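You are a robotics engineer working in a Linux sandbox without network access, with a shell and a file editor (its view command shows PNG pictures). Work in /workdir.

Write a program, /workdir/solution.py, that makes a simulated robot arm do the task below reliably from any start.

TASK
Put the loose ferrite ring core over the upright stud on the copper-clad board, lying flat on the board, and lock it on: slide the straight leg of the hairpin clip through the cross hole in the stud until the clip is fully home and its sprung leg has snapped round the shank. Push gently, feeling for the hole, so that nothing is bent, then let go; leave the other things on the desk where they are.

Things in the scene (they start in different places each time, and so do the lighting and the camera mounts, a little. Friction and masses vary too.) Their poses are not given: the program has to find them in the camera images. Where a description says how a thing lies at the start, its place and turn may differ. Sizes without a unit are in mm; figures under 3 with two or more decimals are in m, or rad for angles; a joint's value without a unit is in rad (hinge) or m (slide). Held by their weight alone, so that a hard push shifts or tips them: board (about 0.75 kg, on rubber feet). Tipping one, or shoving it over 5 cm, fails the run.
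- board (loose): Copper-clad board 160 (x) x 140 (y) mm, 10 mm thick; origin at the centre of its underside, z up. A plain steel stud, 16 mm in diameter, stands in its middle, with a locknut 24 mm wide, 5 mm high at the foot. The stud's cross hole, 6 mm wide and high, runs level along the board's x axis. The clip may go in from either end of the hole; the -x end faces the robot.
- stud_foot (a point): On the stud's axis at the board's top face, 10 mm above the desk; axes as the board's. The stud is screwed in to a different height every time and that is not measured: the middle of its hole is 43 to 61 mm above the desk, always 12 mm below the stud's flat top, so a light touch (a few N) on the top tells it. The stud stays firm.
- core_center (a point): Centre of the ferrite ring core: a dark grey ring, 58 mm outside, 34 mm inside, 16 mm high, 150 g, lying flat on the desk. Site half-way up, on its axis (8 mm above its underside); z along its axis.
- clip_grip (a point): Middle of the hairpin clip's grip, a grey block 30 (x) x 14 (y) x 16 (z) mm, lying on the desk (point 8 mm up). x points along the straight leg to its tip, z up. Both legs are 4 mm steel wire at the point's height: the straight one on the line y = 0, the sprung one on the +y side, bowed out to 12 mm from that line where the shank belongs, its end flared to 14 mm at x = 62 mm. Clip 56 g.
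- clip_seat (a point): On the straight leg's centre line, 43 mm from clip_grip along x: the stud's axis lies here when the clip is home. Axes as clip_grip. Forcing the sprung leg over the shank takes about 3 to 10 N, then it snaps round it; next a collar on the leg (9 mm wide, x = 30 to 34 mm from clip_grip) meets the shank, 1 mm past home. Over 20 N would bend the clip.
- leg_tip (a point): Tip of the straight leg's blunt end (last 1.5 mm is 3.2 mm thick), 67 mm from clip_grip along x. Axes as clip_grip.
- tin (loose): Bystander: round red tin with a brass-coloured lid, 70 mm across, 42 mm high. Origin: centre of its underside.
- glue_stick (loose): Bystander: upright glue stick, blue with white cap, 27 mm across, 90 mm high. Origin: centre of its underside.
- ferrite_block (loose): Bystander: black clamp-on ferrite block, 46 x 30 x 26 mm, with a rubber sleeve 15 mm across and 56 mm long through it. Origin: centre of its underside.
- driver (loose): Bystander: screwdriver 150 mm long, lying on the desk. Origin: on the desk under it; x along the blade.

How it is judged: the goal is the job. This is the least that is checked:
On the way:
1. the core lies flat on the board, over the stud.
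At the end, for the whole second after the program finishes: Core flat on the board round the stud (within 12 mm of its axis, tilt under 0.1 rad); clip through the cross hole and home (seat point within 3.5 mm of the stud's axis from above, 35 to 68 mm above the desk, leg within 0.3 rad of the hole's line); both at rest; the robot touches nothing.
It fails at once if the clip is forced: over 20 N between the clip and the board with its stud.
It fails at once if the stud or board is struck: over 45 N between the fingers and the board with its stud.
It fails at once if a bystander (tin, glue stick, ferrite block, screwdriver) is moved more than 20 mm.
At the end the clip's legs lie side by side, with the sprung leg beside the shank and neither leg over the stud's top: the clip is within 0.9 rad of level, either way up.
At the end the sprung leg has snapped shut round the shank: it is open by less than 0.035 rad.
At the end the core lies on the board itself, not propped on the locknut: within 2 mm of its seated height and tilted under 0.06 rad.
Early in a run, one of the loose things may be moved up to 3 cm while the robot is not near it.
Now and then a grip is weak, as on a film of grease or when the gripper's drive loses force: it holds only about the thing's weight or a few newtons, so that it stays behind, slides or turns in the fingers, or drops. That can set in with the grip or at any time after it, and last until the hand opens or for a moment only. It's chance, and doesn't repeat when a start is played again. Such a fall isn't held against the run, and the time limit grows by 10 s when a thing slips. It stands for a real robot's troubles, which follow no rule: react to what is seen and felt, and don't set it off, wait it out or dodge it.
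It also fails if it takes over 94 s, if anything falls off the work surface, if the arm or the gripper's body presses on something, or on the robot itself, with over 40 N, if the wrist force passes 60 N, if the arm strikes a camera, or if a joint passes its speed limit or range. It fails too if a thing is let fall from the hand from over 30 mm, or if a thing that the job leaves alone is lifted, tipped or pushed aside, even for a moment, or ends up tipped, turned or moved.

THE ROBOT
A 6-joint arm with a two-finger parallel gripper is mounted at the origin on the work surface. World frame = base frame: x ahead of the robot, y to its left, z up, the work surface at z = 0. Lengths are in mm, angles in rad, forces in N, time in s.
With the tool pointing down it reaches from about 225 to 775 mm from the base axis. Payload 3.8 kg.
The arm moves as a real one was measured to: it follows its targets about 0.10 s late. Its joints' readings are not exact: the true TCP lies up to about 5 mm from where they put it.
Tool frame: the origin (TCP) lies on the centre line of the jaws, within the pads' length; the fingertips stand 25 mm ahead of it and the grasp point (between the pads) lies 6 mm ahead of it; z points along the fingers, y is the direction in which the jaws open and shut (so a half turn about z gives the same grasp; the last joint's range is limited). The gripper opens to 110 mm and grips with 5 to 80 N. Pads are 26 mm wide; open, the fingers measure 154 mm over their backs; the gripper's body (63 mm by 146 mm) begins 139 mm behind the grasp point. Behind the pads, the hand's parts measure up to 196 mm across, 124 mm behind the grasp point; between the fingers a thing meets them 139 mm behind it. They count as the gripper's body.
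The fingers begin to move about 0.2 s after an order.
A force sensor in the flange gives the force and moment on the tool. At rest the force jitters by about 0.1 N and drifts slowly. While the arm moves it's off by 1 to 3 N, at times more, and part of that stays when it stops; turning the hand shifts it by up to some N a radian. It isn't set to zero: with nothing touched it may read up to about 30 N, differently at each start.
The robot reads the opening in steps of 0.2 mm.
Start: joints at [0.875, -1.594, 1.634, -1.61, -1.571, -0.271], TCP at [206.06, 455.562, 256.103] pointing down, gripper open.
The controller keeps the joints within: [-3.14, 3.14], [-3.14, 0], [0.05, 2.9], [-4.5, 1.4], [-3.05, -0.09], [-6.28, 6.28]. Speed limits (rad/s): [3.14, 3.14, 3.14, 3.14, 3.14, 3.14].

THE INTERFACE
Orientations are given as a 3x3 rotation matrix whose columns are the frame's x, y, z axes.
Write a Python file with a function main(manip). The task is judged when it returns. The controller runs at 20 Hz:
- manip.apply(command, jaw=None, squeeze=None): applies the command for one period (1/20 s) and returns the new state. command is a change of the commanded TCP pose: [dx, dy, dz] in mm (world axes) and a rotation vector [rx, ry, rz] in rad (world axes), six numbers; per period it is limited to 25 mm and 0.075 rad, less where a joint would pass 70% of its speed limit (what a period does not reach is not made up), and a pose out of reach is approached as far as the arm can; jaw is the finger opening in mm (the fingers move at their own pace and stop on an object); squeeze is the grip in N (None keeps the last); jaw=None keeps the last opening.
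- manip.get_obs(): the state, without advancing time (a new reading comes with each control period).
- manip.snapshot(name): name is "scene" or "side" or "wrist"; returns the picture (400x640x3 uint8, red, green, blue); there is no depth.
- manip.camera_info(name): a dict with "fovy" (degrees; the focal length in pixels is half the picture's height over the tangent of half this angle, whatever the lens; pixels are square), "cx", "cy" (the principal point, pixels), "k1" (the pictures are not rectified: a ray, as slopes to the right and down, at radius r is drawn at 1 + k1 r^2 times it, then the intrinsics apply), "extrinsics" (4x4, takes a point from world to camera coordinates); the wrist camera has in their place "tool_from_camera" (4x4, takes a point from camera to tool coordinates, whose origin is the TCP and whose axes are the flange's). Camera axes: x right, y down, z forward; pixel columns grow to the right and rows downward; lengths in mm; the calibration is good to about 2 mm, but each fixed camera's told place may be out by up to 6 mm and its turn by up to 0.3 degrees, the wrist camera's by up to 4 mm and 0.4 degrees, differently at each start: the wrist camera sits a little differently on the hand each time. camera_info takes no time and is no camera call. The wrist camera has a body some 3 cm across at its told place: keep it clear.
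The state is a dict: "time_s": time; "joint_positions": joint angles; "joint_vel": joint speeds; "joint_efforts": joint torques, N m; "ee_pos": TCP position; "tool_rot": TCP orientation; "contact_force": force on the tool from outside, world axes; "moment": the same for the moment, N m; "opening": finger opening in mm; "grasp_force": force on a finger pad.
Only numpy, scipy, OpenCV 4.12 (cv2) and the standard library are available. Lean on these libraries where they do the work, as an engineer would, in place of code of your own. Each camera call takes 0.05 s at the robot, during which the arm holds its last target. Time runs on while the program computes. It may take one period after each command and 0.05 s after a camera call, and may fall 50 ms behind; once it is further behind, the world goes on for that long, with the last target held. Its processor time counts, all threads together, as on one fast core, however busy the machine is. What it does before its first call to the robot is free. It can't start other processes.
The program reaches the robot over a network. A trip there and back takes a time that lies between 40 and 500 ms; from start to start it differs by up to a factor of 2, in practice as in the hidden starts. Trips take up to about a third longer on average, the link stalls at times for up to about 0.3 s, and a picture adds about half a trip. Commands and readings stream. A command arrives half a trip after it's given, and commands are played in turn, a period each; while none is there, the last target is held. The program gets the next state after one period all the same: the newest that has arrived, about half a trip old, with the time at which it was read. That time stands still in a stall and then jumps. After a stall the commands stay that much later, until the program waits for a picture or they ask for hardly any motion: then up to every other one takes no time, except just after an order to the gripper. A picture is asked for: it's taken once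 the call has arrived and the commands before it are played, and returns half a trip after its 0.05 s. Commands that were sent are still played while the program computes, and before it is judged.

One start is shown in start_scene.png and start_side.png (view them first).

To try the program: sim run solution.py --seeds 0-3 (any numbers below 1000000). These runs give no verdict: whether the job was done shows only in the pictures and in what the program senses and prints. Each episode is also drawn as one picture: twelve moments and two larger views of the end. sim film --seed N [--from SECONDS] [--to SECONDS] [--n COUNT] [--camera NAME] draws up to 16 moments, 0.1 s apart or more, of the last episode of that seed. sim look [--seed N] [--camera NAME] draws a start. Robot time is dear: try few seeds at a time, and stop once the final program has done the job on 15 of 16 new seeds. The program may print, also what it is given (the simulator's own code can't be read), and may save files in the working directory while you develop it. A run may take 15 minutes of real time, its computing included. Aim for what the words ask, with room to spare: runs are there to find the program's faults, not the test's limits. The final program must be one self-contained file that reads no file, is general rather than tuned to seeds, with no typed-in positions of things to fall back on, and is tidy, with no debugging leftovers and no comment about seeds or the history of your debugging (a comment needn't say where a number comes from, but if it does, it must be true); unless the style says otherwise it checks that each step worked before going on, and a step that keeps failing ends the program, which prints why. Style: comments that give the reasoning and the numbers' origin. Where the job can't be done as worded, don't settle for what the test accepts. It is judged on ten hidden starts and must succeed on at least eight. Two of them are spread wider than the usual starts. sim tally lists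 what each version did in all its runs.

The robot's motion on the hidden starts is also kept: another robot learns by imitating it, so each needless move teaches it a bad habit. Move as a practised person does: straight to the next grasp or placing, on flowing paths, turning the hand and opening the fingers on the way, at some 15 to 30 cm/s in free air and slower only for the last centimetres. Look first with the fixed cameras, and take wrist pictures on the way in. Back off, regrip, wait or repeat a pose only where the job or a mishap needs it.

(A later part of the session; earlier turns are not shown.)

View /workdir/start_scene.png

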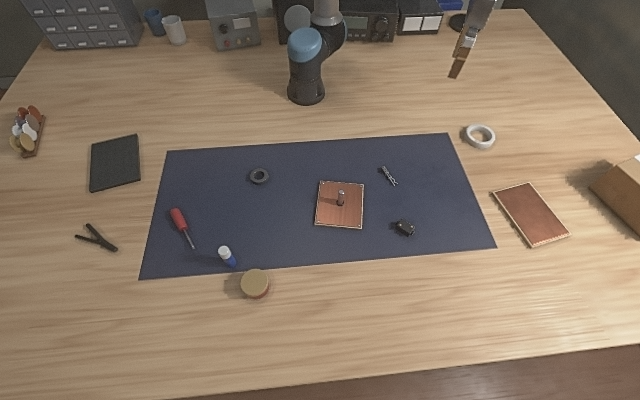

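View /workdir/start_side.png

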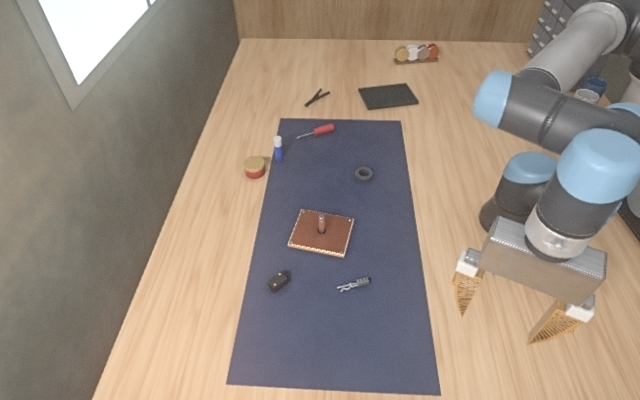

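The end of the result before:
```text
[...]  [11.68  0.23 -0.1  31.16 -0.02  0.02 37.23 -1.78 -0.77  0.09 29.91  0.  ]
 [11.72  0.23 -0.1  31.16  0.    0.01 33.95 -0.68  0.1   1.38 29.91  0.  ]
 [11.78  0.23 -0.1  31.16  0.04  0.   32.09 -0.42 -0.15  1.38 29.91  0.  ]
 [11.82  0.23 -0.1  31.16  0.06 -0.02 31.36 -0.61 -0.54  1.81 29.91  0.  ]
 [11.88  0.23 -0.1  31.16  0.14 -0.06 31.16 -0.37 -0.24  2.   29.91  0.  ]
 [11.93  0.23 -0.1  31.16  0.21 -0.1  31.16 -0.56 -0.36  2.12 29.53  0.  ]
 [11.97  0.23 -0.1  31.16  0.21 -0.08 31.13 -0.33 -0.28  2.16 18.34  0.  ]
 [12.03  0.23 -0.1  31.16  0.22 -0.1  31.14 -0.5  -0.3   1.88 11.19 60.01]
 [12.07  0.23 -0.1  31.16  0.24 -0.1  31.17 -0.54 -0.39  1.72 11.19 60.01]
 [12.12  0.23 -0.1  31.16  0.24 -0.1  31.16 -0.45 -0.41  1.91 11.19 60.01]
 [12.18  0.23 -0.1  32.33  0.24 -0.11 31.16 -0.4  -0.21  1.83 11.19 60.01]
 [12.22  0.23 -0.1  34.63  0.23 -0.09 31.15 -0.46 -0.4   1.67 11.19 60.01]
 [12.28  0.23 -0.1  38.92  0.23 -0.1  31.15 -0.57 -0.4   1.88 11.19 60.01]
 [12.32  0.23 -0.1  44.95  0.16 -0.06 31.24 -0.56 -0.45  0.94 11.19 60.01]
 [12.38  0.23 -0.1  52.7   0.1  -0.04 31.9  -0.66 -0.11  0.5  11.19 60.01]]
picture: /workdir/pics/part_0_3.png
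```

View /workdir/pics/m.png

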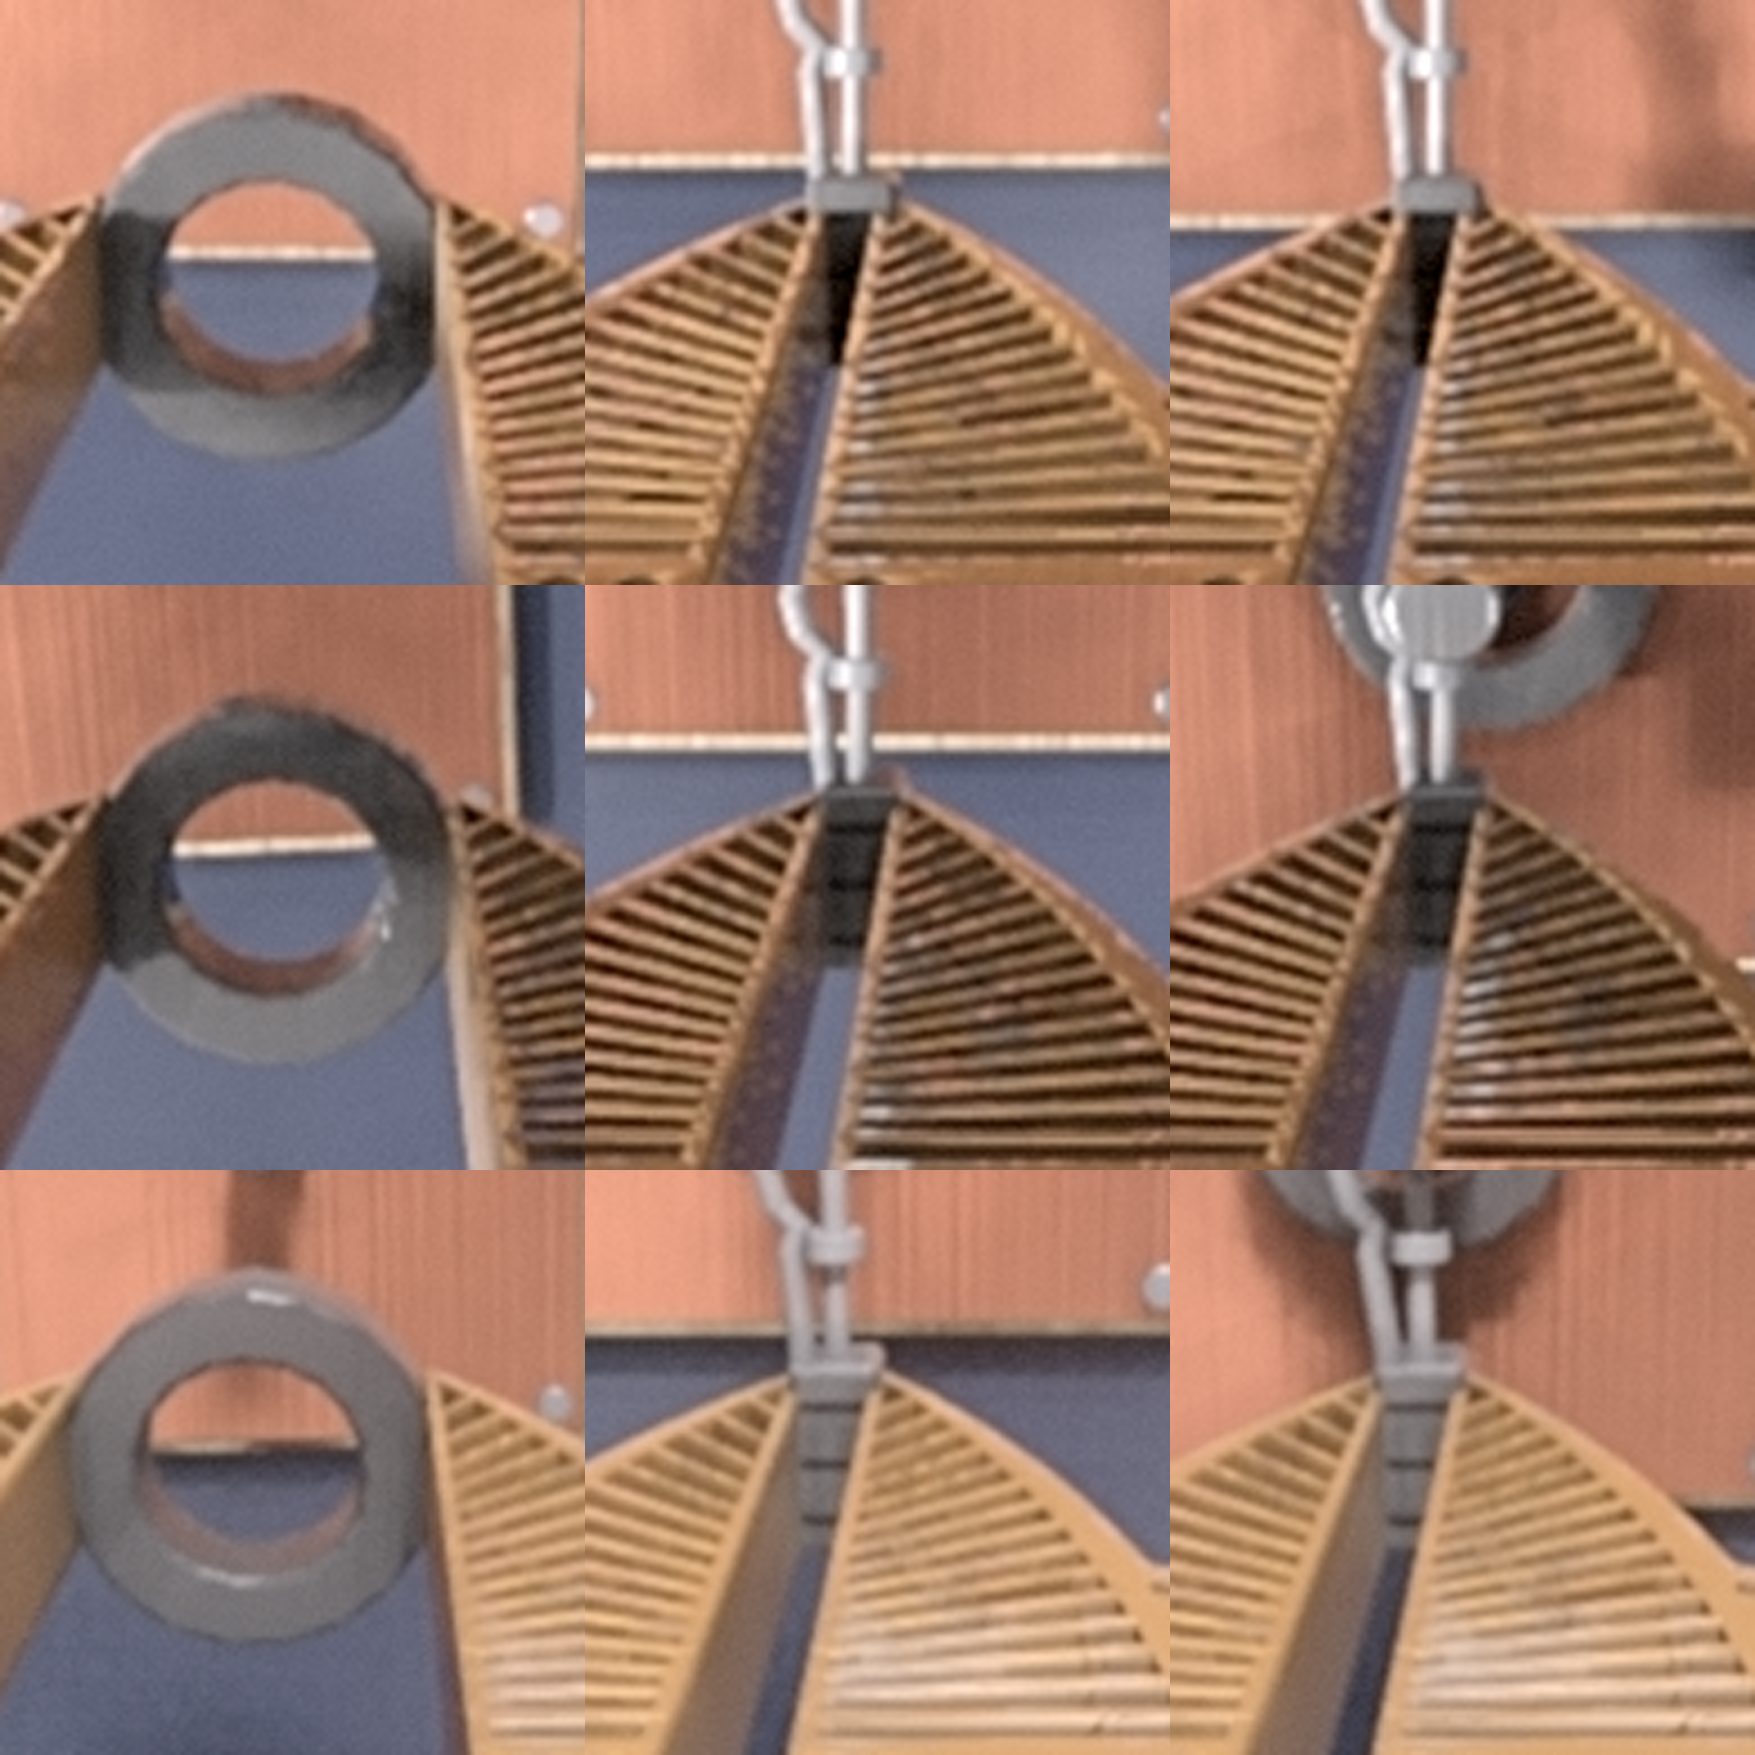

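```bash
cd /workdir; cat > ed.py <<'E'
s=open('solution.py').read()
def rep(a,b):
    global s
    assert s.count(a)==1,(s.count(a),a)
    s=s.replace(a,b)
def between(a,b,new):
    global s
    i=s.index(a);j=s.index(b,i) if b else len(s);s=s[:i]+new+s[j:]
between('# Grips.','UP = np','''# Grips.
CORE_JAW = 76.0          # 9 mm a side round the core.
CORE_SQUEEZE = 25.0      # Ample for 1.5 N of weight, yet it gives way before the wrist's 60 N.
CORE_RISE = FINGERTIP + 4.5  # TCP over the core's underside; the desk's height is not known yet.
CLIP_JAW = 30.0          # Narrow, because the clip may lie right beside the board.
CLIP_SQUEEZE = 60.0      # Firm: a touch at the tip has a 60 mm lever on the pads.
CLIP_RISE = FINGERTIP + 3.0  # TCP over the clip's underside.
LOOSE_SQUEEZE = 12.0     # Carries either thing, but lets the desk press it level.

# Feeling. Readings trail the orders by about 0.2 s, so the speed sets the overshoot.
FEEL_SPEED = 5.0         # mm/s: 1 mm of overshoot.
TIP_STIFFNESS = 2.7      # N/mm upward at the held leg's tip, from force traces.
PUSH_LIMIT = 13.0        # Above the 10 N the snap may take, under the 20 N that bend the clip.

TRIES = 6
TIME_LIMIT = 94.0
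''')
between('CLIP = np.hstack','CLIP_DRAWING =','''CLIP = np.hstack([LEGS, rectangle(15, 7, 16, 1.5)])
CLIP_ON_SIDE = np.hstack([wire([(16, 0), (66, 0)], 12), rectangle(15, 8, 14, 1.5)])
''')
between('MIRROR =','\n\n\n','''# The ways the clip can lie: its whole outline, and that of its legs if they lie level.
Lie = namedtuple("Lie", "outline legs")
UPRIGHT = Lie(CLIP, LEGS)
LIES = (UPRIGHT, Lie(CLIP * [1, -1, 1], LEGS * [1, -1, 1]), Lie(CLIP_ON_SIDE, None))''')
rep('''    def __init__(self, image, info, pose):
''','''    def __init__(self, image, info, pose, clear=None):
        self.clear = np.ones(image.shape[:2], np.float32) if clear is None else clear
''')
rep('''    """A picture, and the pose (4x4, camera to world) of the camera that took it."""
''','''    """A picture, its camera's pose (4x4, camera to world), and 1 where the view is clear."""
''')
between('    def colours(self','    def steps(','''    def sample(self, image, points, border):
        pixels = self.project(points).astype(np.float32).reshape(-1, points.shape[-2], 2)
        return cv2.remap(image, pixels, None, cv2.INTER_LINEAR, borderMode=border)

    def colours(self, points):
        return self.sample(self.image, points, cv2.BORDER_REPLICATE).reshape(points.shape)

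''')
rep('''        strength = xx + yy + 36  # Slopes under 6 grey levels a cell are mostly noise.
        return (xx - yy) / strength, 2 * xy / strength
''','''        clear = shot.sample(shot.clear, self.points + height * UP, cv2.BORDER_CONSTANT)
        weight = clear / (xx + yy + 36)  # Slopes under 6 grey levels a cell are mostly noise.
        return (xx - yy) * weight, 2 * xy * weight
''')
rep('''    print("   disc", quality)
    if quality < 2:''','''    print("   disc", quality, shift)
    if quality < 2:''')
between('    def free_yaw','# ----------------------------------------------------------','''    def clutter(self, centre, reach):
        """Points round a centre, and the edges both cameras see there: things on the desk."""
        plane = Plane(centre, reach, 2.5)
        return plane.points, np.minimum(*(cv2.blur(np.hypot(*plane.edges(shot, 10)), (5, 5))
                                          for shot in self.shots))

    def free_yaw(self, centre, wanted):
        """The hand's yaw, near the wanted one, that leaves the fingers round the core most room."""
        points, clutter = self.clutter(centre, 100)

        def cost(yaw):
            hand = Pose(centre, yaw)
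            fingers = hand.covers(points, (28, 90)) & ~hand.covers(points, (28, 42))
            return clutter[fingers].mean() + 0.06 * abs(yaw - wanted)

        return min(wanted + spread(1.5, 0.25), key=cost)


''')
# ---- arm
rep('''        self.jaw, self.squeeze = None, None
        self.forces = deque([self.state["contact_force"]], maxlen=10)
''','''        self.lean = 0.0  # Roll about the hand's x axis, positive to its right.
        self.jaw, self.squeeze = None, None
        self.held_opening = None
        self.forces = deque([self.force], maxlen=12)
''')
rep('''        rot = turn(yaw) * [-1, 1, -1]
''','''        rot = Rotation.from_euler("ZX", [yaw, self.lean]).as_matrix() * [-1, 1, -1]
''')
between('    def move(self','    def creep(','''    def move(self, *points, yaw=None, lean=0.0, radius=50.0, speed=SPEED, end_speed=0.0, stop=None):
        """Go by way of the points in one sweep. False if the stop condition ended it early."""
        path = np.vstack([self.pos, timed_path([self.pos, *points], radius, speed, end_speed)])
        start = np.array([self.yaw, self.lean])
        swing = np.array([self.yaw if yaw is None else yaw, lean]) - start
        # The hand turns in the upper part of a path, where the fingers are clear of things.
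        # The turn eases in and out, so its peak rate is 1.5 times the mean.
        high = np.nonzero(path[:, 2] > min(100, path[:, 2].max() - 25))[0]
        first, count = high[0], max(1, high[-1] - high[0])
        stretch = max(1.0, 1.5 * norm(swing) / (TURN_RATE * PERIOD * count))
        pace = np.where((np.arange(1, len(path)) > first) & (np.arange(1, len(path)) <= first + count),
                        stretch, 1.0)
        clock = np.r_[0, np.cumsum(uniform_filter1d(pace, 3))]
        for now in np.linspace(0, clock[-1], int(np.ceil(clock[-1] - 1e-6)) + 1)[1:]:
            share = np.clip((now - clock[first]) / (clock[first + count] - clock[first]), 0, 1)
            heading, self.lean = start + swing * share ** 2 * (3 - 2 * share)
            self.step(np.array([np.interp(now, clock, axis) for axis in path.T]), heading)
            if stop and stop():
                return False
        return True

    def too_far_ahead(self, direction, speed):
        """Whether the link has stalled, so that orders sent now would be carried out unfelt."""
        return (self.pos - self.state["ee_pos"]) @ direction > 0.3 * speed + 1.5

''')
between('            # Readings trail the orders by about 0.2 s. A larger','            self.step(self.pos + stride','''            stride = 0.0 if self.too_far_ahead(direction, speed) else min(left, speed * PERIOD)
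''')
between('    def arrived(','    def look(','''    def pressed(self, direction, force):
        """A stop condition: a push in this direction, of this force, from now on.

        The sensor's zero wanders by a newton or two as the arm moves, but slowly. So the
        force must also have risen by half that much in the last quarter of a second.
        """
        zero = self.force
        return lambda: ((self.force - zero) @ direction > force
                        and (self.force - self.forces[-6]) @ direction > force / 2)

    def grip(self, squeeze, width):
        """Close the fingers on a thing of known width."""
        self.jaw, self.squeeze = 0.0, squeeze
        before, openings = self.state["opening"], deque(maxlen=3)

        def closed():
            openings.append((self.state["time_s"], self.state["opening"]))
            seconds, travel = np.ptp(openings, axis=0)
            return openings[0][1] < before - 2 and travel < 0.5 and seconds > PERIOD

        self.hold(closed, 1.5)
        opening = self.state["opening"]
        print("opening", opening)
        if not width - 9 < opening < width + 3:  # The soft pads give by 3 to 6 mm.
            raise Mishap(f"the fingers closed to {opening:.0f} mm on a thing {width} mm wide")
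        self.held_opening = opening

    def empty(self):
        """Whether nothing is held: fingers that lose a thing close on past it."""
        return self.held_opening is None or self.state["opening"] < self.held_opening - 5

    def release(self, jaw):
        """Open the fingers, and wait only until they have begun to part."""
        self.jaw, self.held_opening = jaw, None
        parted = min(jaw - 1, self.state["opening"] + 4)
        self.hold(lambda: self.state["opening"] > parted, 1.5)

''')
rep('self.hold(lambda: self.arrived(1.5), 0.5)','self.hold(lambda: norm(self.state["ee_pos"] - self.pos) < 1.5, 0.5)')
rep('''        return Shot(image, self.camera, tool @ mount)
''','''        # Below the fingertips the picture is mostly hand, save for the gap between them.
        corners = np.array([[-15.0, side * self.state["opening"] / 2, FINGERTIP] for side in (1, -1)])
        (left, top), (right, _) = Shot(image, self.camera, mount).project(corners).astype(int)
        clear = np.ones(image.shape[:2], np.float32)
        clear[top:, :left + 3] = clear[top:, right - 3:] = 0
        return Shot(image, self.camera, tool @ mount, clear)
''')
rep('deque([self.force], maxlen=12)','deque([self.force] * 12, maxlen=12)')
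between('class Job:',None,'''class Job:
    """What is known of the scene, and the steps. A step that fails raises a Mishap."""

    def __init__(self, manip):
        self.manip = manip
        self.arm = Arm(manip)
        self.survey = Survey(manip)
        self.board = self.survey.board()  # Its z becomes the desk's height once measured.
        self.core = self.survey.core()
        self.clips = self.survey.clips(self.board)
        self.stud = None                  # The stud's top, with the board's yaw.
        self.fell = False                 # Whether the thing sought may lie anyhow.

    def repeat(self, name, step, recover):
        """Try a step until it works, tidying up after each mishap."""
        for attempt in range(TRIES):
            if self.arm.state["time_s"] > TIME_LIMIT - 8:  # A try takes at least 8 s.
                break
            try:
                if attempt:
                    recover()
                step()
                return True
            except Mishap as why:
                print(f"{name}: {why}")
        print(f"Stopping: {name} kept failing.")
        return False

    # ---- shared by both things

    def floor(self, point):
        return self.board.pos[2] + BOARD_TOP * self.board.covers(point, BOARD_HALF)

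    def travel(self, goal, yaw):
        """Up, over and down in one sweep, watching that what is held stays in the hand."""
        arm = self.arm
        way = [at_height(point, TRAVEL) for point in (arm.pos, goal) if point[2] < TRAVEL - 1]
        if not arm.move(*way, goal, yaw=yaw, stop=None if arm.empty() else arm.empty):
            raise Mishap("it slipped out of the fingers")

    def hover(self, thing, jaw):
        """A wrist shot of a thing from the way in to it."""
        self.arm.jaw = jaw
        self.travel(at_height(thing.world([-STAND_BACK, 0, 0]), TRAVEL), thing.yaw)
        return self.arm.look()

    def take(self, hand, squeeze, width):
        arm = self.arm
        if self.fell:  # It may lie against something, so feel the way over the last 15 mm.
            arm.move(hand.pos + 60 * UP, hand.pos + 15 * UP, yaw=hand.yaw, radius=25, end_speed=12)
            if not arm.creep(hand.pos, 12, arm.pressed(UP, 5)):
                arm.move(at_height(arm.pos, arm.state["ee_pos"][2] + 2))
        else:
            arm.move(hand.pos + 60 * UP, hand.pos, yaw=hand.yaw, radius=35)
        arm.grip(squeeze, width)
        self.fell = False

    def spare_place(self):
        """A bare piece of desk on the robot's side of the board, and which side it is on."""
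        places = []
        for side in (-1, 1):
            bearing = np.arctan2(self.board.pos[1], self.board.pos[0]) + 0.5 * side
            places.append((Pose(turn(bearing) @ [350, 0, self.board.pos[2]], bearing), side))
        return min(places, key=lambda place: self.survey.clutter(place[0].pos, 80)[1].mean())

    def lay_down(self, rise, jaw):
        """Put down what is badly held. Drawing back lets the desk swing a hanging end level."""
        arm, (place, _) = self.arm, self.spare_place()
        self.travel(place.world([50, 0, 105]), place.yaw)
        arm.squeeze = LOOSE_SQUEEZE
        arm.move(place.world([0, 0, rise + 1]), speed=100)
        arm.release(jaw)
        return place

    def look_for_fallen(self, jaw):
        """Open, rise and draw back for a shot of the desk where the hand lost something."""
        arm = self.arm
        self.fell, arm.held_opening = True, None
        where = Pose(at_height(arm.pos, self.board.pos[2]), arm.yaw)
        arm.jaw = jaw
        self.travel(where.world([-70, 0, TRAVEL + 20]), arm.yaw)
        return arm.look(), where

    def find_board(self, shot, measure_desk=False):
        """The board may have been shifted 30 mm since it was last seen."""
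        board, agreement = search(shot, BOARD, self.board, 48, 3.0, spread(0.2, 0.05))
        if agreement < 0.4:
            raise Mishap("the board is not where it was")
        self.board = refine(shot, BOARD, board, warm_edge, (1, 1, 2 * measure_desk, 0.01))
        print("board", self.board, agreement)

    def find_stud(self, shot):
        self.find_board(shot)
        guess = Pose(at_height(self.board.pos, self.stud.pos[2]), self.board.yaw)
        self.stud = find_stud_top(shot, guess, (3, 3))

    # ---- the core

    def place_core(self):
        arm = self.arm
        guess = Pose(at_height(self.core.pos, self.floor(self.core.pos)),
                     self.survey.free_yaw(self.core.pos, self.board.yaw))
        shot = self.hover(guess, CORE_JAW)
        core, agreement = search(shot, CORE, guess, 50, 1.5)
        if agreement < 0.4:
            raise Mishap("the core is not where it was")
        core = refine(shot, CORE, core, any_edge, (0.5, 0.5, 0, 0))
        print("core", core, agreement, guess, arm.camera_error)
        self.take(Pose(core.pos + CORE_RISE * UP, guess.yaw), CORE_SQUEEZE, 58)

        # From 50 mm short of the stud one shot shows the board, the stud and the core in
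        # the fingers. The core's size in it tells whether it has slid down.
        self.travel(at_height(self.board.world([-50, 0, 0]), TRAVEL), self.board.yaw)
        above = arm.look()
        self.find_board(above, measure_desk=True)
        held, agreement = search(above, CORE, Pose(arm.pos - CORE_RISE * UP, 0.0), 14, 1.0)
        if agreement < 0.3:
            raise Mishap("the core has turned in the fingers")
        held = refine(above, CORE, held, any_edge, (0.5, 0.5, 1.5, 0))
        print("held", arm.pose.local(held.pos), agreement)
        seat = self.board.pos + BOARD_TOP * UP + arm.pos - held.pos

        landed = arm.pressed(UP, 4)
        if arm.move(at_height(seat, TRAVEL - 8), seat + 3 * UP, radius=25, speed=200,
                    end_speed=FEEL_SPEED, stop=arm.empty):
            arm.creep(seat - 8 * UP, 1.5 * FEEL_SPEED, lambda: landed() or arm.empty())
        if arm.empty():
            raise Mishap("it slipped out of the fingers")
        print("set down", arm.state["ee_pos"] - seat, arm.force - arm.forces[0])
        arm.release(CORE_JAW)
        beside = arm.look()
        self.check_core(beside)
        self.measure_stud(above, beside)

    def check_core(self, shot):
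        """A 34 mm bore less than 5 mm off the 24 mm locknut's axis cannot rest on it."""
        core, agreement = search(shot, CORE, Pose(self.board.pos + BOARD_TOP * UP, 0.0), 12, 1.0)
        off = norm((refine(shot, CORE, core, any_edge, (0.5, 0.5, 0, 0)).pos - self.board.pos)[:2])
        print("seated", off, agreement)
        if agreement < 0.35 or off > 4.5:
            raise Mishap("the core is not seated round the stud")

    def measure_stud(self, *shots):
        """Where the lines of sight to the stud's top cross: its height to about 2 mm."""
        guess = Pose(self.board.pos + np.mean(STUD_TOPS) * UP, self.board.yaw)
        top = intersect([(shot.pos, find_stud_top(shot, guess, (8, 5)).pos) for shot in shots])
        self.stud = Pose(top, self.board.yaw)
        print("top", top - self.board.pos)

    def recover_core(self):
        arm = self.arm
        if not arm.empty():
            self.core = self.lay_down(CORE_RISE, CORE_JAW)
            return
        shot, where = self.look_for_fallen(CORE_JAW)
        self.core, agreement = search(shot, CORE, where, 160, 2.0)
        print("fallen", self.core, agreement)
        self.survey = Survey(self.manip)
        if agreement < 0.45:
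            self.core = self.survey.core()

    # ---- the clip

    def find_clip(self, shot, guess, reach, anyhow):
        """The clip's pose and lie near a guess, or None. Trying every lie takes a second."""
        tries = [(UPRIGHT, spread(0.3, 0.06), 1.5)] * (not anyhow)
        for lies, turns, cell in [([UPRIGHT], spread(0.3, 0.06), 1.5)] * (not anyhow) + [
                (LIES, spread(np.pi, 0.07), 1.8)]:
            found = [(*search(shot, lie.outline, guess, reach, cell, turns), lie) for lie in lies]
            print("clip?", [(f[0].pos, round(f[0].yaw, 2), round(float(f[1]), 2)) for f in found])
            clip, agreement, lie = max(found, key=lambda item: item[1])
            if agreement > (0.45 if len(lies) > 1 else 0.58):
                return Pose(clip.pos, wrap(clip.yaw)), lie
        return None

    def pick_clip(self):
        """Take up the clip by its block, and return how it lies in the hand."""
        arm = self.arm
        while self.clips:
            guess = self.clips.pop(0)
            guess = Pose(at_height(guess.pos, self.floor(guess.pos)), guess.yaw)
            shot = self.hover(guess, CLIP_JAW)
            found = self.find_clip(shot, guess, 48, self.fell)
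            if found and abs(wrap(found[0].yaw - guess.yaw)) > 0.6:
                self.clips.insert(0, found[0])  # The other way round: turn, and look again.
            elif found:
                break
        else:
            raise Mishap("the clip is not to be seen")
        clip, lie = found
        clip = refine(shot, lie.outline, clip, any_edge, (0.5, 0.5, 0, 0.02))
        print("clip", clip, guess, LIES.index(lie) if lie is UPRIGHT else "odd")
        yaw = arm.yaw + wrap(clip.yaw - arm.yaw)
        if lie.legs is None:
            self.take(Pose(clip.pos + (FINGERTIP + 6) * UP, yaw), CLIP_SQUEEZE, 16)
            self.clips = [self.roll_over()]
            raise Mishap("it lay on its side, and has been rolled over")
        self.take(Pose(clip.pos + CLIP_RISE * UP, yaw), CLIP_SQUEEZE, 14)
        return lie

    def roll_over(self):
        """Set down a clip held on its side with the hand leaning past the block's tipping point.

        That point is at atan(16 / 14) = 0.85 rad. At 1.05 rad the gripper's body still
        clears the desk by 25 mm, and the block's low edge meets it 23 mm under the TCP.
        """
        arm, (place, side) = self.arm, self.spare_place()
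        lean = -1.05 * side  # Away from the board.
        self.travel(place.world([0, 0, TRAVEL]), place.yaw)
        arm.move(place.world([0, 0, 32]), lean=lean, speed=150, end_speed=8)
        arm.creep(place.world([0, 0, 17]), 8, arm.pressed(UP, 3))
        arm.move(at_height(arm.pos, arm.state["ee_pos"][2] + 1.5), lean=lean)
        arm.release(20)
        arm.move(arm.pose.world([0, 30 * side, 3]), arm.pose.world([0, 30 * side, 40]),
                 lean=lean, radius=10, speed=100)
        self.fell = True
        return Pose(place.world([0, -20 * side, 0]), place.yaw)

    def find_legs(self, shot, lie, expected, reach):
        legs, agreement = search(shot, lie.legs, expected, reach, 0.9)
        print("legs", expected.local(legs.pos), agreement)
        if agreement < 0.35:
            raise Mishap("the clip has turned in the fingers")
        return refine(shot, lie.legs, legs, any_edge, (0.4, 0.4, 0, 0.01))

    def aim(self, lie):
        """Bring the leg to just short of the stud's top and see both in one shot.

        Returns a function giving the TCP's place for the leg's tip at x, y from the stud's
        axis with its centre line z over the top, and the hand's yaw to go with it.
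        """
        arm, drop = self.arm, CLIP_RISE - LEG_HEIGHT
        for _ in range(2):
            planned = self.stud
            goal = planned.world([-15 - TIP, 0, 10 + drop])
            if norm(goal - arm.pos) > 45:
                self.travel(goal, planned.yaw)
            else:
                arm.move(goal, yaw=planned.yaw)
            shot = arm.look()
            self.find_board(shot)
            if norm((self.board.pos - planned.pos)[:2]) < 6:
                break
            self.stud = Pose(at_height(self.board.pos, planned.pos[2]), self.board.yaw)
        stud = self.stud = find_stud_top(
            shot, Pose(at_height(self.board.pos, planned.pos[2]), self.board.yaw), (3, 3))
        held = self.find_legs(shot, lie, Pose(arm.pos - CLIP_RISE * UP, arm.yaw), 10)
        tcp = held.local(arm.pos) - [TIP, 0, LEG_HEIGHT]
        print("tcp", tcp, held.yaw - arm.yaw)
        if abs(tcp[0] + TIP) > 4:
            raise Mishap("the clip has slid in the fingers")
        return lambda x, y, z: stud.world(tcp + [x, y, z]), stud.yaw + arm.yaw - held.yaw

    def touch_top(self, hand, yaw):
        """Lower the leg on to the stud; returns the z, as hand takes it, at which they met."""
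        arm = self.arm
        touched, snagged = arm.pressed(UP, 2.5), arm.pressed(-turn(yaw)[:, 0], 3)
        if not arm.move(hand(-2, 0, 9), hand(-2, 0, 6), yaw=yaw, radius=4, speed=45, end_speed=10,
                        stop=snagged):
            arm.move(hand(-15, 0, 10))
            raise Mishap("the clip droops and met the stud's side")
        if arm.creep(hand(-2, 0, 4), 2 * FEEL_SPEED, touched) and arm.creep(
                hand(-2, 0, -5), FEEL_SPEED, touched):
            raise Mishap("the leg met no resistance on the stud's top")
        force = arm.force[2] - np.median([f[2] for f in arm.forces][:5])
        height = arm.state["ee_pos"][2] + force / TIP_STIFFNESS - hand(0, 0, 0)[2]
        print("touch", height - WIRE_RADIUS, force)
        # 4.5 mm at the tip is a tilt of 0.07 rad; the hole takes 2 in 16, which is 0.125.
        if abs(height - WIRE_RADIUS) > 4.5:
            raise Mishap("the clip is tilted in the fingers")
        return height

    def enter_hole(self, hand, yaw, touch):
        """Go down the stud's side and feel for the hole, first where it should be."""
        arm, hole = self.arm, touch - WIRE_RADIUS - HOLE_DEPTH
        ahead = turn(yaw)[:, 0]
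        way = [hand(-3, 0, touch + 1.5), hand(-12, 0, touch + 1.5)]
        # The blunt end finds the hole from 1.4 mm off, so steps of 1.6 mm leave no gaps.
        for y, z in ((0, 0), (0, -1.6), (0, 1.6), (1.6, 0), (-1.6, 0), (0, -3.2), (0, 3.2)):
            arm.move(*way, hand(-12, y, hole + z), hand(-10, y, hole + z), radius=3, speed=55,
                     end_speed=8)
            zero = np.median(arm.forces, axis=0)

            def blocked():  # The board slides at about 4 N, so half of that must do.
                return (zero - arm.force) @ ahead > 2.2 or arm.empty()

            if arm.creep(hand(-5, y, hole + z), 8, blocked) and arm.creep(
                    hand(3, y, hole + z), 16, blocked):
                return zero
            print("blocked", y, z, self.stud.local(arm.state["ee_pos"] - hand(0, 0, 0) + self.stud.pos))
            way = [hand(-12, y, hole + z)]
            if arm.empty():
                break
        arm.move(hand(-20, y, hole + z), speed=55)
        raise Mishap("the leg did not find the hole")

    def push(self, distance, zero, slope, wiggle):
        """Slide the clip on, working it up and down a little for as long as it is stiff.

        The snap can take more than the 4 N at which the board slides, mostly in friction.
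        A wiggle within the hole's play turns that friction upright, where the desk takes it.
        """
        arm = self.arm
        start, ahead = arm.pos, turn(arm.yaw)[:, 0]
        done, phase = 0.0, 0
        while (done < distance or phase) and not arm.empty():
            resistance = (zero - arm.force) @ ahead
            if norm(zero - arm.force) > PUSH_LIMIT:
                break
            if phase or resistance > 2.5:
                phase = (phase + 1) % 8  # 2.5 Hz, about the fastest the arm follows.
            speed = 4.0 if phase or resistance > 2.5 else 10.0
            if not arm.too_far_ahead(ahead, speed):
                done = min(distance, done + speed * PERIOD)
            lift = slope * done + wiggle * np.sin(np.pi * phase / 4)
            arm.step(start + done * ahead + lift * UP, arm.yaw)

    def drive_home(self, lie, zero):
        """Push until a shot shows the seat on the stud's axis. Returns the clip's pose."""
        arm, origin = self.arm, self.stud.pos
        short, slope = TIP - SEAT - 3, 0.0  # The tip is 3 mm past the axis.
        for attempt in range(4):
            self.push(short, zero, slope, 1.0 + 0.3 * attempt)
            shot = arm.look()
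            self.find_stud(shot)
            height = self.stud.pos[2] - HOLE_DEPTH - LEG_HEIGHT
            clip = self.find_legs(shot, lie, Pose(at_height(arm.pose.world([-12, 0, 0]), height), arm.yaw), 18)
            short = clip.local(self.stud.pos)[0] - SEAT
            slid = clip.local(arm.pos)[0]
            print("pushed", short, slid, self.stud.local(origin))
            if short < 1.2:
                return clip
            if short > TIP - SEAT - 2 or norm(self.stud.pos - origin) > 30:
                break
            if slid > 4 or arm.empty():
                # The grip gave way. Take a new one; let go, the block sags by some 5 mm.
                arm.release(CLIP_JAW)
                arm.move(arm.pose.world([-slid, 0, -4 * (slope == 0)]), speed=60)
                arm.grip(CLIP_SQUEEZE, 14)
                slope = 0.07
        arm.move(arm.pose.world([-max(10, 42 - short), 0, 0]), speed=30)
        raise Mishap("the clip would not go home")

    def fit_clip(self):
        arm = self.arm
        lie = self.pick_clip()
        hand, yaw = self.aim(lie)
        zero = self.enter_hole(hand, yaw, self.touch_top(hand, yaw))
        clip = self.drive_home(lie, zero)
        arm.release(CLIP_JAW)
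        arm.move(arm.pos + 50 * UP)
        self.fitted = lie, clip

    def recover_clip(self):
        if not self.arm.empty():
            self.clips = [self.lay_down(CLIP_RISE, CLIP_JAW)]
            self.fell = True
        elif not self.clips or not self.fell:
            shot, where = self.look_for_fallen(CLIP_JAW)
            found = self.find_clip(shot, where, 130, True)
            self.survey = Survey(self.manip)
            self.clips = [found[0]] * bool(found) + self.survey.clips(self.board)[:2] if found else self.survey.clips(self.board)[:2]

    def final_check(self):
        lie, clip = self.fitted
        shot = self.arm.look()
        self.find_stud(shot)
        clip = self.find_legs(shot, lie, clip, 12)
        print("final", clip.local(self.stud.pos), clip.yaw - self.stud.yaw)


def main(manip):
    job = Job(manip)
    if (job.repeat("placing the core", job.place_core, job.recover_core)
            and job.repeat("fitting the clip", job.fit_clip, job.recover_clip)):
        job.final_check()
''')
rep('''    values[free], best = maximise(score, values[free], np.array(scales)[free])
    return Pose(values[:3], values[3]), best''','''    values[free], _ = maximise(score, values[free], np.array(scales)[free])
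    return Pose(values[:3], values[3])''')
open('solution.py','w').write(s)
E
python3 ed.py; ./go.sh 3-6
```

```text
seed 3: ran (23.59 s, 0.47 s of it while the program computed)
  peaks (forces smoothed over 0.04 s; joint_speed as a share of its limit): {'wrist_N': 13.07, 'joint_speed': 0.26}
  printed:
      4.0 core [ 518.23 -217.75    0.  ]@0.100 0.88 [ 517.5 -217.5    0. ]@0.100 [ 0.18 -0.84  0.97]
      5.3 opening 55.00
      7.5 board [567.29  89.41   1.95]@0.092 0.73
      7.5 held [ -1.09  -0.26 -30.34] 0.58
      9.4 set down [ 0.05  0.01 -2.46] [-1.24 -0.6   6.68]
      9.9 seated 1.53 0.63
      9.9    disc 6.96 [ 0.36 -0.85]
      9.9    disc 3.82 [ 3.13 -2.8 ]
      9.9 top [-0.15 -1.19 56.06]
     11.6 clip? [(array([500.83, 247.11,   1.95]), np.float64(-0.04), 0.73)]
     11.6 clip [501.72 245.36   1.95]@-0.006 [497.83 242.61   1.95]@-0.100 0
     12.9 opening 11.39
     14.6 board [567.22  89.45   1.95]@0.093 0.86
     14.6    disc 10.07 [-0.3  -0.02]
     14.6 legs [-0.81  0.98  0.  ] 0.70
     14.6 tcp [-66.36  -0.75  20.  ] -0.00
     15.8 touch 1.01 2.31
     20.3 board [569.54  87.94   1.95]@0.093 0.59
     20.3    disc 8.07 [-0.32 -0.35]
     20.3 legs [11.73 -0.23  0.  ] 0.54
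     20.3 pushed 2.26 0.75 [-2.15  2.04  0.  ]
     20.7 board [569.74  87.95   1.95]@0.092 0.60
     20.7    disc 6.53 [ 0.15 -0.39]
     20.7 legs [10.84 -0.14  0.  ] 0.58
     20.7 pushed 1.40 1.46 [-2.83  2.09  0.  ]
     21.0 board [569.76  87.98   1.95]@0.091 0.60
     21.0    disc 6.49 [ 0.01 -0.45]
     21.0 legs [10.92  0.75  0.  ] 0.57
     21.0 pushed 0.01 1.61 [-2.7   2.12  0.  ]
     22.2 board [569.71  88.46   1.95]@0.092 0.70
     22.2    disc 5.88 [-0.17 -0.85]
     22.2 legs [0. 0. 0.] 0.54
     22.2 final [43.62 -1.69 20.  ] -0.01
     22.2 key 8735
seed 4: ran (22.64 s, 0.51 s of it while the program computed)
  peaks (forces smoothed over 0.04 s; joint_speed as a share of its limit): {'wrist_N': 13.36, 'joint_speed': 0.22}
  printed:
      3.9 core [ 584.46 -150.98    0.  ]@-0.400 0.91 [ 577.5 -152.5    0. ]@-0.400 [ 0.76 -0.84 -4.93]
      5.4 opening 54.43
      7.5 board [598.49  70.13   3.11]@-0.354 0.71
      7.5 held [  0.5   -0.72 -25.78] 0.52
      9.1 set down [0.03 0.01 0.9 ] [-0.17 -0.19  7.88]
      9.6 seated 1.00 0.51
      9.6    disc 6.65 [-0.47  0.04]
      9.6    disc 7.66 [-0.99 -1.99]
      9.6 top [-0.77 -0.91 65.45]
     11.5 clip? [(array([467.83, 271.11,   3.11]), np.float64(-0.04), 0.71)]
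     11.5 clip [468.22 271.4    3.11]@-0.035 [455.83 272.61   3.11]@-0.100 0
     12.8 opening 11.19
     14.6 board [598.57  70.41   3.11]@-0.355 0.93
     14.6    disc 8.77 [-0.22 -0.36]
     14.6 legs [-0.31  0.84  0.  ] 0.65
     14.6 tcp [-66.53  -0.79  20.  ] -0.00
     15.8 touch 1.12 3.13
     20.0 board [598.69  69.     3.11]@-0.353 0.59
     20.0    disc 6.41 [-0.23 -0.47]
     20.0 legs [12.22  0.64  0.  ] 0.53
     20.0 pushed 0.58 0.46 [-0.6   1.38  0.  ]
     21.3 board [598.53  69.53   3.11]@-0.356 0.69
     21.3    disc 5.23 [-0.43 -0.87]
     21.3 legs [1.69 0.61 0.  ] 0.52
     21.3 final [42.54 -1.75 20.  ] -0.00
     21.3 key 11525
seed 5: ran (25.07 s, 0.45 s of it while the program computed)
  peaks (forces smoothed over 0.04 s; joint_speed as a share of its limit): {'wrist_N': 10.69, 'joint_speed': 0.26}
  printed:
      3.7 core [ 440.03 -100.56    0.  ]@-0.200 0.92 [ 437.5 -102.5    0. ]@-0.200 [ 3.12  0.04 -2.08]
      5.0 opening 55.39
      7.0 board [675.88  19.56   1.83]@-0.180 0.75
      7.0 held [  0.41   0.16 -28.63] 0.47
      8.7 set down [-0.07 -0.02  0.23] [-0.34  0.1   4.71]
      9.3 seated 0.78 0.70
      9.3    disc 7.91 [ 2.1  -0.58]
      9.3    disc 8.43 [ 4.46 -2.51]
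      9.3 top [ 1.86 -1.48 57.44]
     11.9 clip? [(array([417.  , 372.  ,   1.83]), np.float64(0.06), 0.72)]
     11.9 clip [416.97 371.27   1.83]@0.062 [411.   369.     1.83]@0.000 0
     13.2 opening 11.39
     15.8 board [678.13  18.98   1.83]@-0.177 0.66
     15.8    disc 9.59 [-0.32 -0.13]
     15.8 legs [-0.89 -0.16  0.  ] 0.72
     15.8 tcp [-66.28  -0.41  20.  ] -0.01
     17.3 touch -0.74 2.36
     21.9 board [677.13  17.88   1.83]@-0.180 0.49
     21.9    disc 6.97 [ 2.8  -0.52]
     21.9 legs [11.84  0.13  0.  ] 0.55
     21.9 pushed 2.19 0.59 [-2.33  1.65  0.  ]
     22.4 board [677.15  17.91   1.83]@-0.179 0.47
     22.4    disc 5.73 [ 3.06 -0.77]
     22.4 legs [11.84  0.13  0.  ] 0.57
     22.4 pushed 1.02 1.33 [-2.61  1.87  0.  ]
     23.7 board [676.76  18.1    1.83]@-0.178 0.58
     23.7    disc 4.57 [ 3.3  -0.73]
     23.7 legs [0.28 3.7  0.  ] 0.51
     23.7 final [44.34 -5.44 20.  ] 0.00
     23.7 key 9323
seed 6: ran (51.0 s, 6.25 s of it while the program computed)
  peaks (forces smoothed over 0.04 s; joint_speed as a share of its limit): {'wrist_N': 17.15, 'joint_speed': 0.37}
  printed:
      2.7 core [456.4  410.24   0.  ]@-0.100 0.89 [460.  407.5   0. ]@-0.100 [-0.21  0.24  0.94]
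      4.0 opening 55.39
      6.5 board [565.96  54.76   2.7 ]@-0.092 0.71
      6.5 held [  1.27  -0.64 -25.22] 0.60
      8.0 set down [-0.   -0.    1.64] [-1.07  1.5   6.83]
      8.7 seated 0.40 0.60
      8.7    disc 6.46 [-1.51  0.37]
      8.7    disc 8.05 [-5.14 -1.01]
      8.7 top [-0.74 -1.03 73.7 ]
     10.6 clip? [(array([ 602.68, -186.54,    2.7 ]), np.float64(-0.7), 0.72)]
     10.6 clip [ 602.96 -187.8     2.7 ]@-0.683 [ 601.18 -189.54    2.7 ]@-0.700 0
     12.0 opening 11.19
     12.4 fitting the clip: it slipped out of the fingers
     14.9 clip? [(array([ 603.88, -185.95,    2.7 ]), np.float64(-0.68), 0.75), (array([ 603.88, -185.95,    2.7 ]), np.float64(-0.68), 0.57), (array([ 603.88, -185.95,    2.7 ]), np.float64(-0.68), 0.73)]
     17.1 clip? [(array([ 603.88, -187.75,    2.7 ]), np.float64(-0.68), 0.68), (array([ 603.88, -187.75,    2.7 ]), np.float64(-0.68), 0.55), (array([ 603.88, -187.75,    2.7 ]), np.float64(-0.68), 0.73)]
     17.1 clip [ 603.65 -187.05    2.7 ]@-0.684 [ 603.88 -185.95    2.7 ]@-0.683 odd
     19.8 opening 7.53
     26.8 fitting the clip: it lay on its side, and has been rolled over
     29.2 clip? [(array([ 329.74, -124.44,    2.7 ]), np.float64(-0.33), 0.5), (array([ 329.74, -122.64,    2.7 ]), np.float64(-0.19), 0.5), (array([ 327.94, -122.64,    2.7 ]), np.float64(-0.26), 0.78)]
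     29.2 clip [ 328.82 -124.3     2.7 ]@-0.235 [ 329.74 -119.04    2.7 ]@-0.404 odd
     31.9 opening 6.95
     31.9 fitting the clip: the fingers closed to 7 mm on a thing 16 mm wide
     34.7 clip? [(array([ 327.02, -118.9 ,    2.7 ]), np.float64(-0.16), 0.5), (array([ 327.02, -118.9 ,    2.7 ]), np.float64(-0.02), 0.5), (array([ 327.02, -118.9 ,    2.7 ]), np.float64(-0.16), 0.8)]
     36.9 clip? [(array([ 327.02, -118.9 ,    2.7 ]), np.float64(-0.16), 0.51), (array([ 327.02, -118.9 ,    2.7 ]), np.float64(-0.16), 0.5), (array([ 327.02, -118.9 ,    2.7 ]), np.float64(-0.16), 0.82)]
     36.9 clip [ 327.4  -120.38    2.7 ]@-0.138 [ 327.02 -118.9     2.7 ]@-0.165 odd
     39.5 opening 6.95
     39.5 fitting the clip: the fingers closed to 7 mm on a thing 16 mm wide
     41.3 clip? [(array([ 324.87, -117.58,    2.7 ]), np.float64(-0.16), 0.49), (array([ 324.87, -117.58,    2.7 ]), np.float64(-0.16), 0.49), (array([ 324.87, -117.58,    2.7 ]), np.float64(-0.16), 0.81)]
     41.3 clip [ 325.13 -118.89    2.7 ]@-0.124 [ 321.27 -121.18    2.7 ]@-0.300 odd
     44.0 opening 6.95
     44.0 fitting the clip: the fingers closed to 7 mm on a thing 16 mm wide
     47.0 clip? [(array([ 566.82, -356.5 ,    2.7 ]), np.float64(0.57), 0.46), (array([ 516.42, -376.3 ,    2.7 ]), np.float64(0.64), 0.5), (array([ 530.82, -367.3 ,    2.7 ]), np.float64(0.57), 0.72)]
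     47.0 clip [ 531.31 -368.01    2.7 ]@0.589 [ 559.62 -351.1     2.7 ]@0.500 odd
     49.6 opening 19.11
     49.6 fitting the clip: the fingers closed to 19 mm on a thing 16 mm wide
     49.6 Stopping: fitting the clip kept failing.
     49.6 key 12539
seed 3 drawn, picture: /workdir/pics/film_34_3.png
seed 4 drawn, picture: /workdir/pics/film_34_4.png
seed 5 drawn, picture: /workdir/pics/film_34_5.png
seed 6 drawn, picture: /workdir/pics/film_34_6.png
4 run
```

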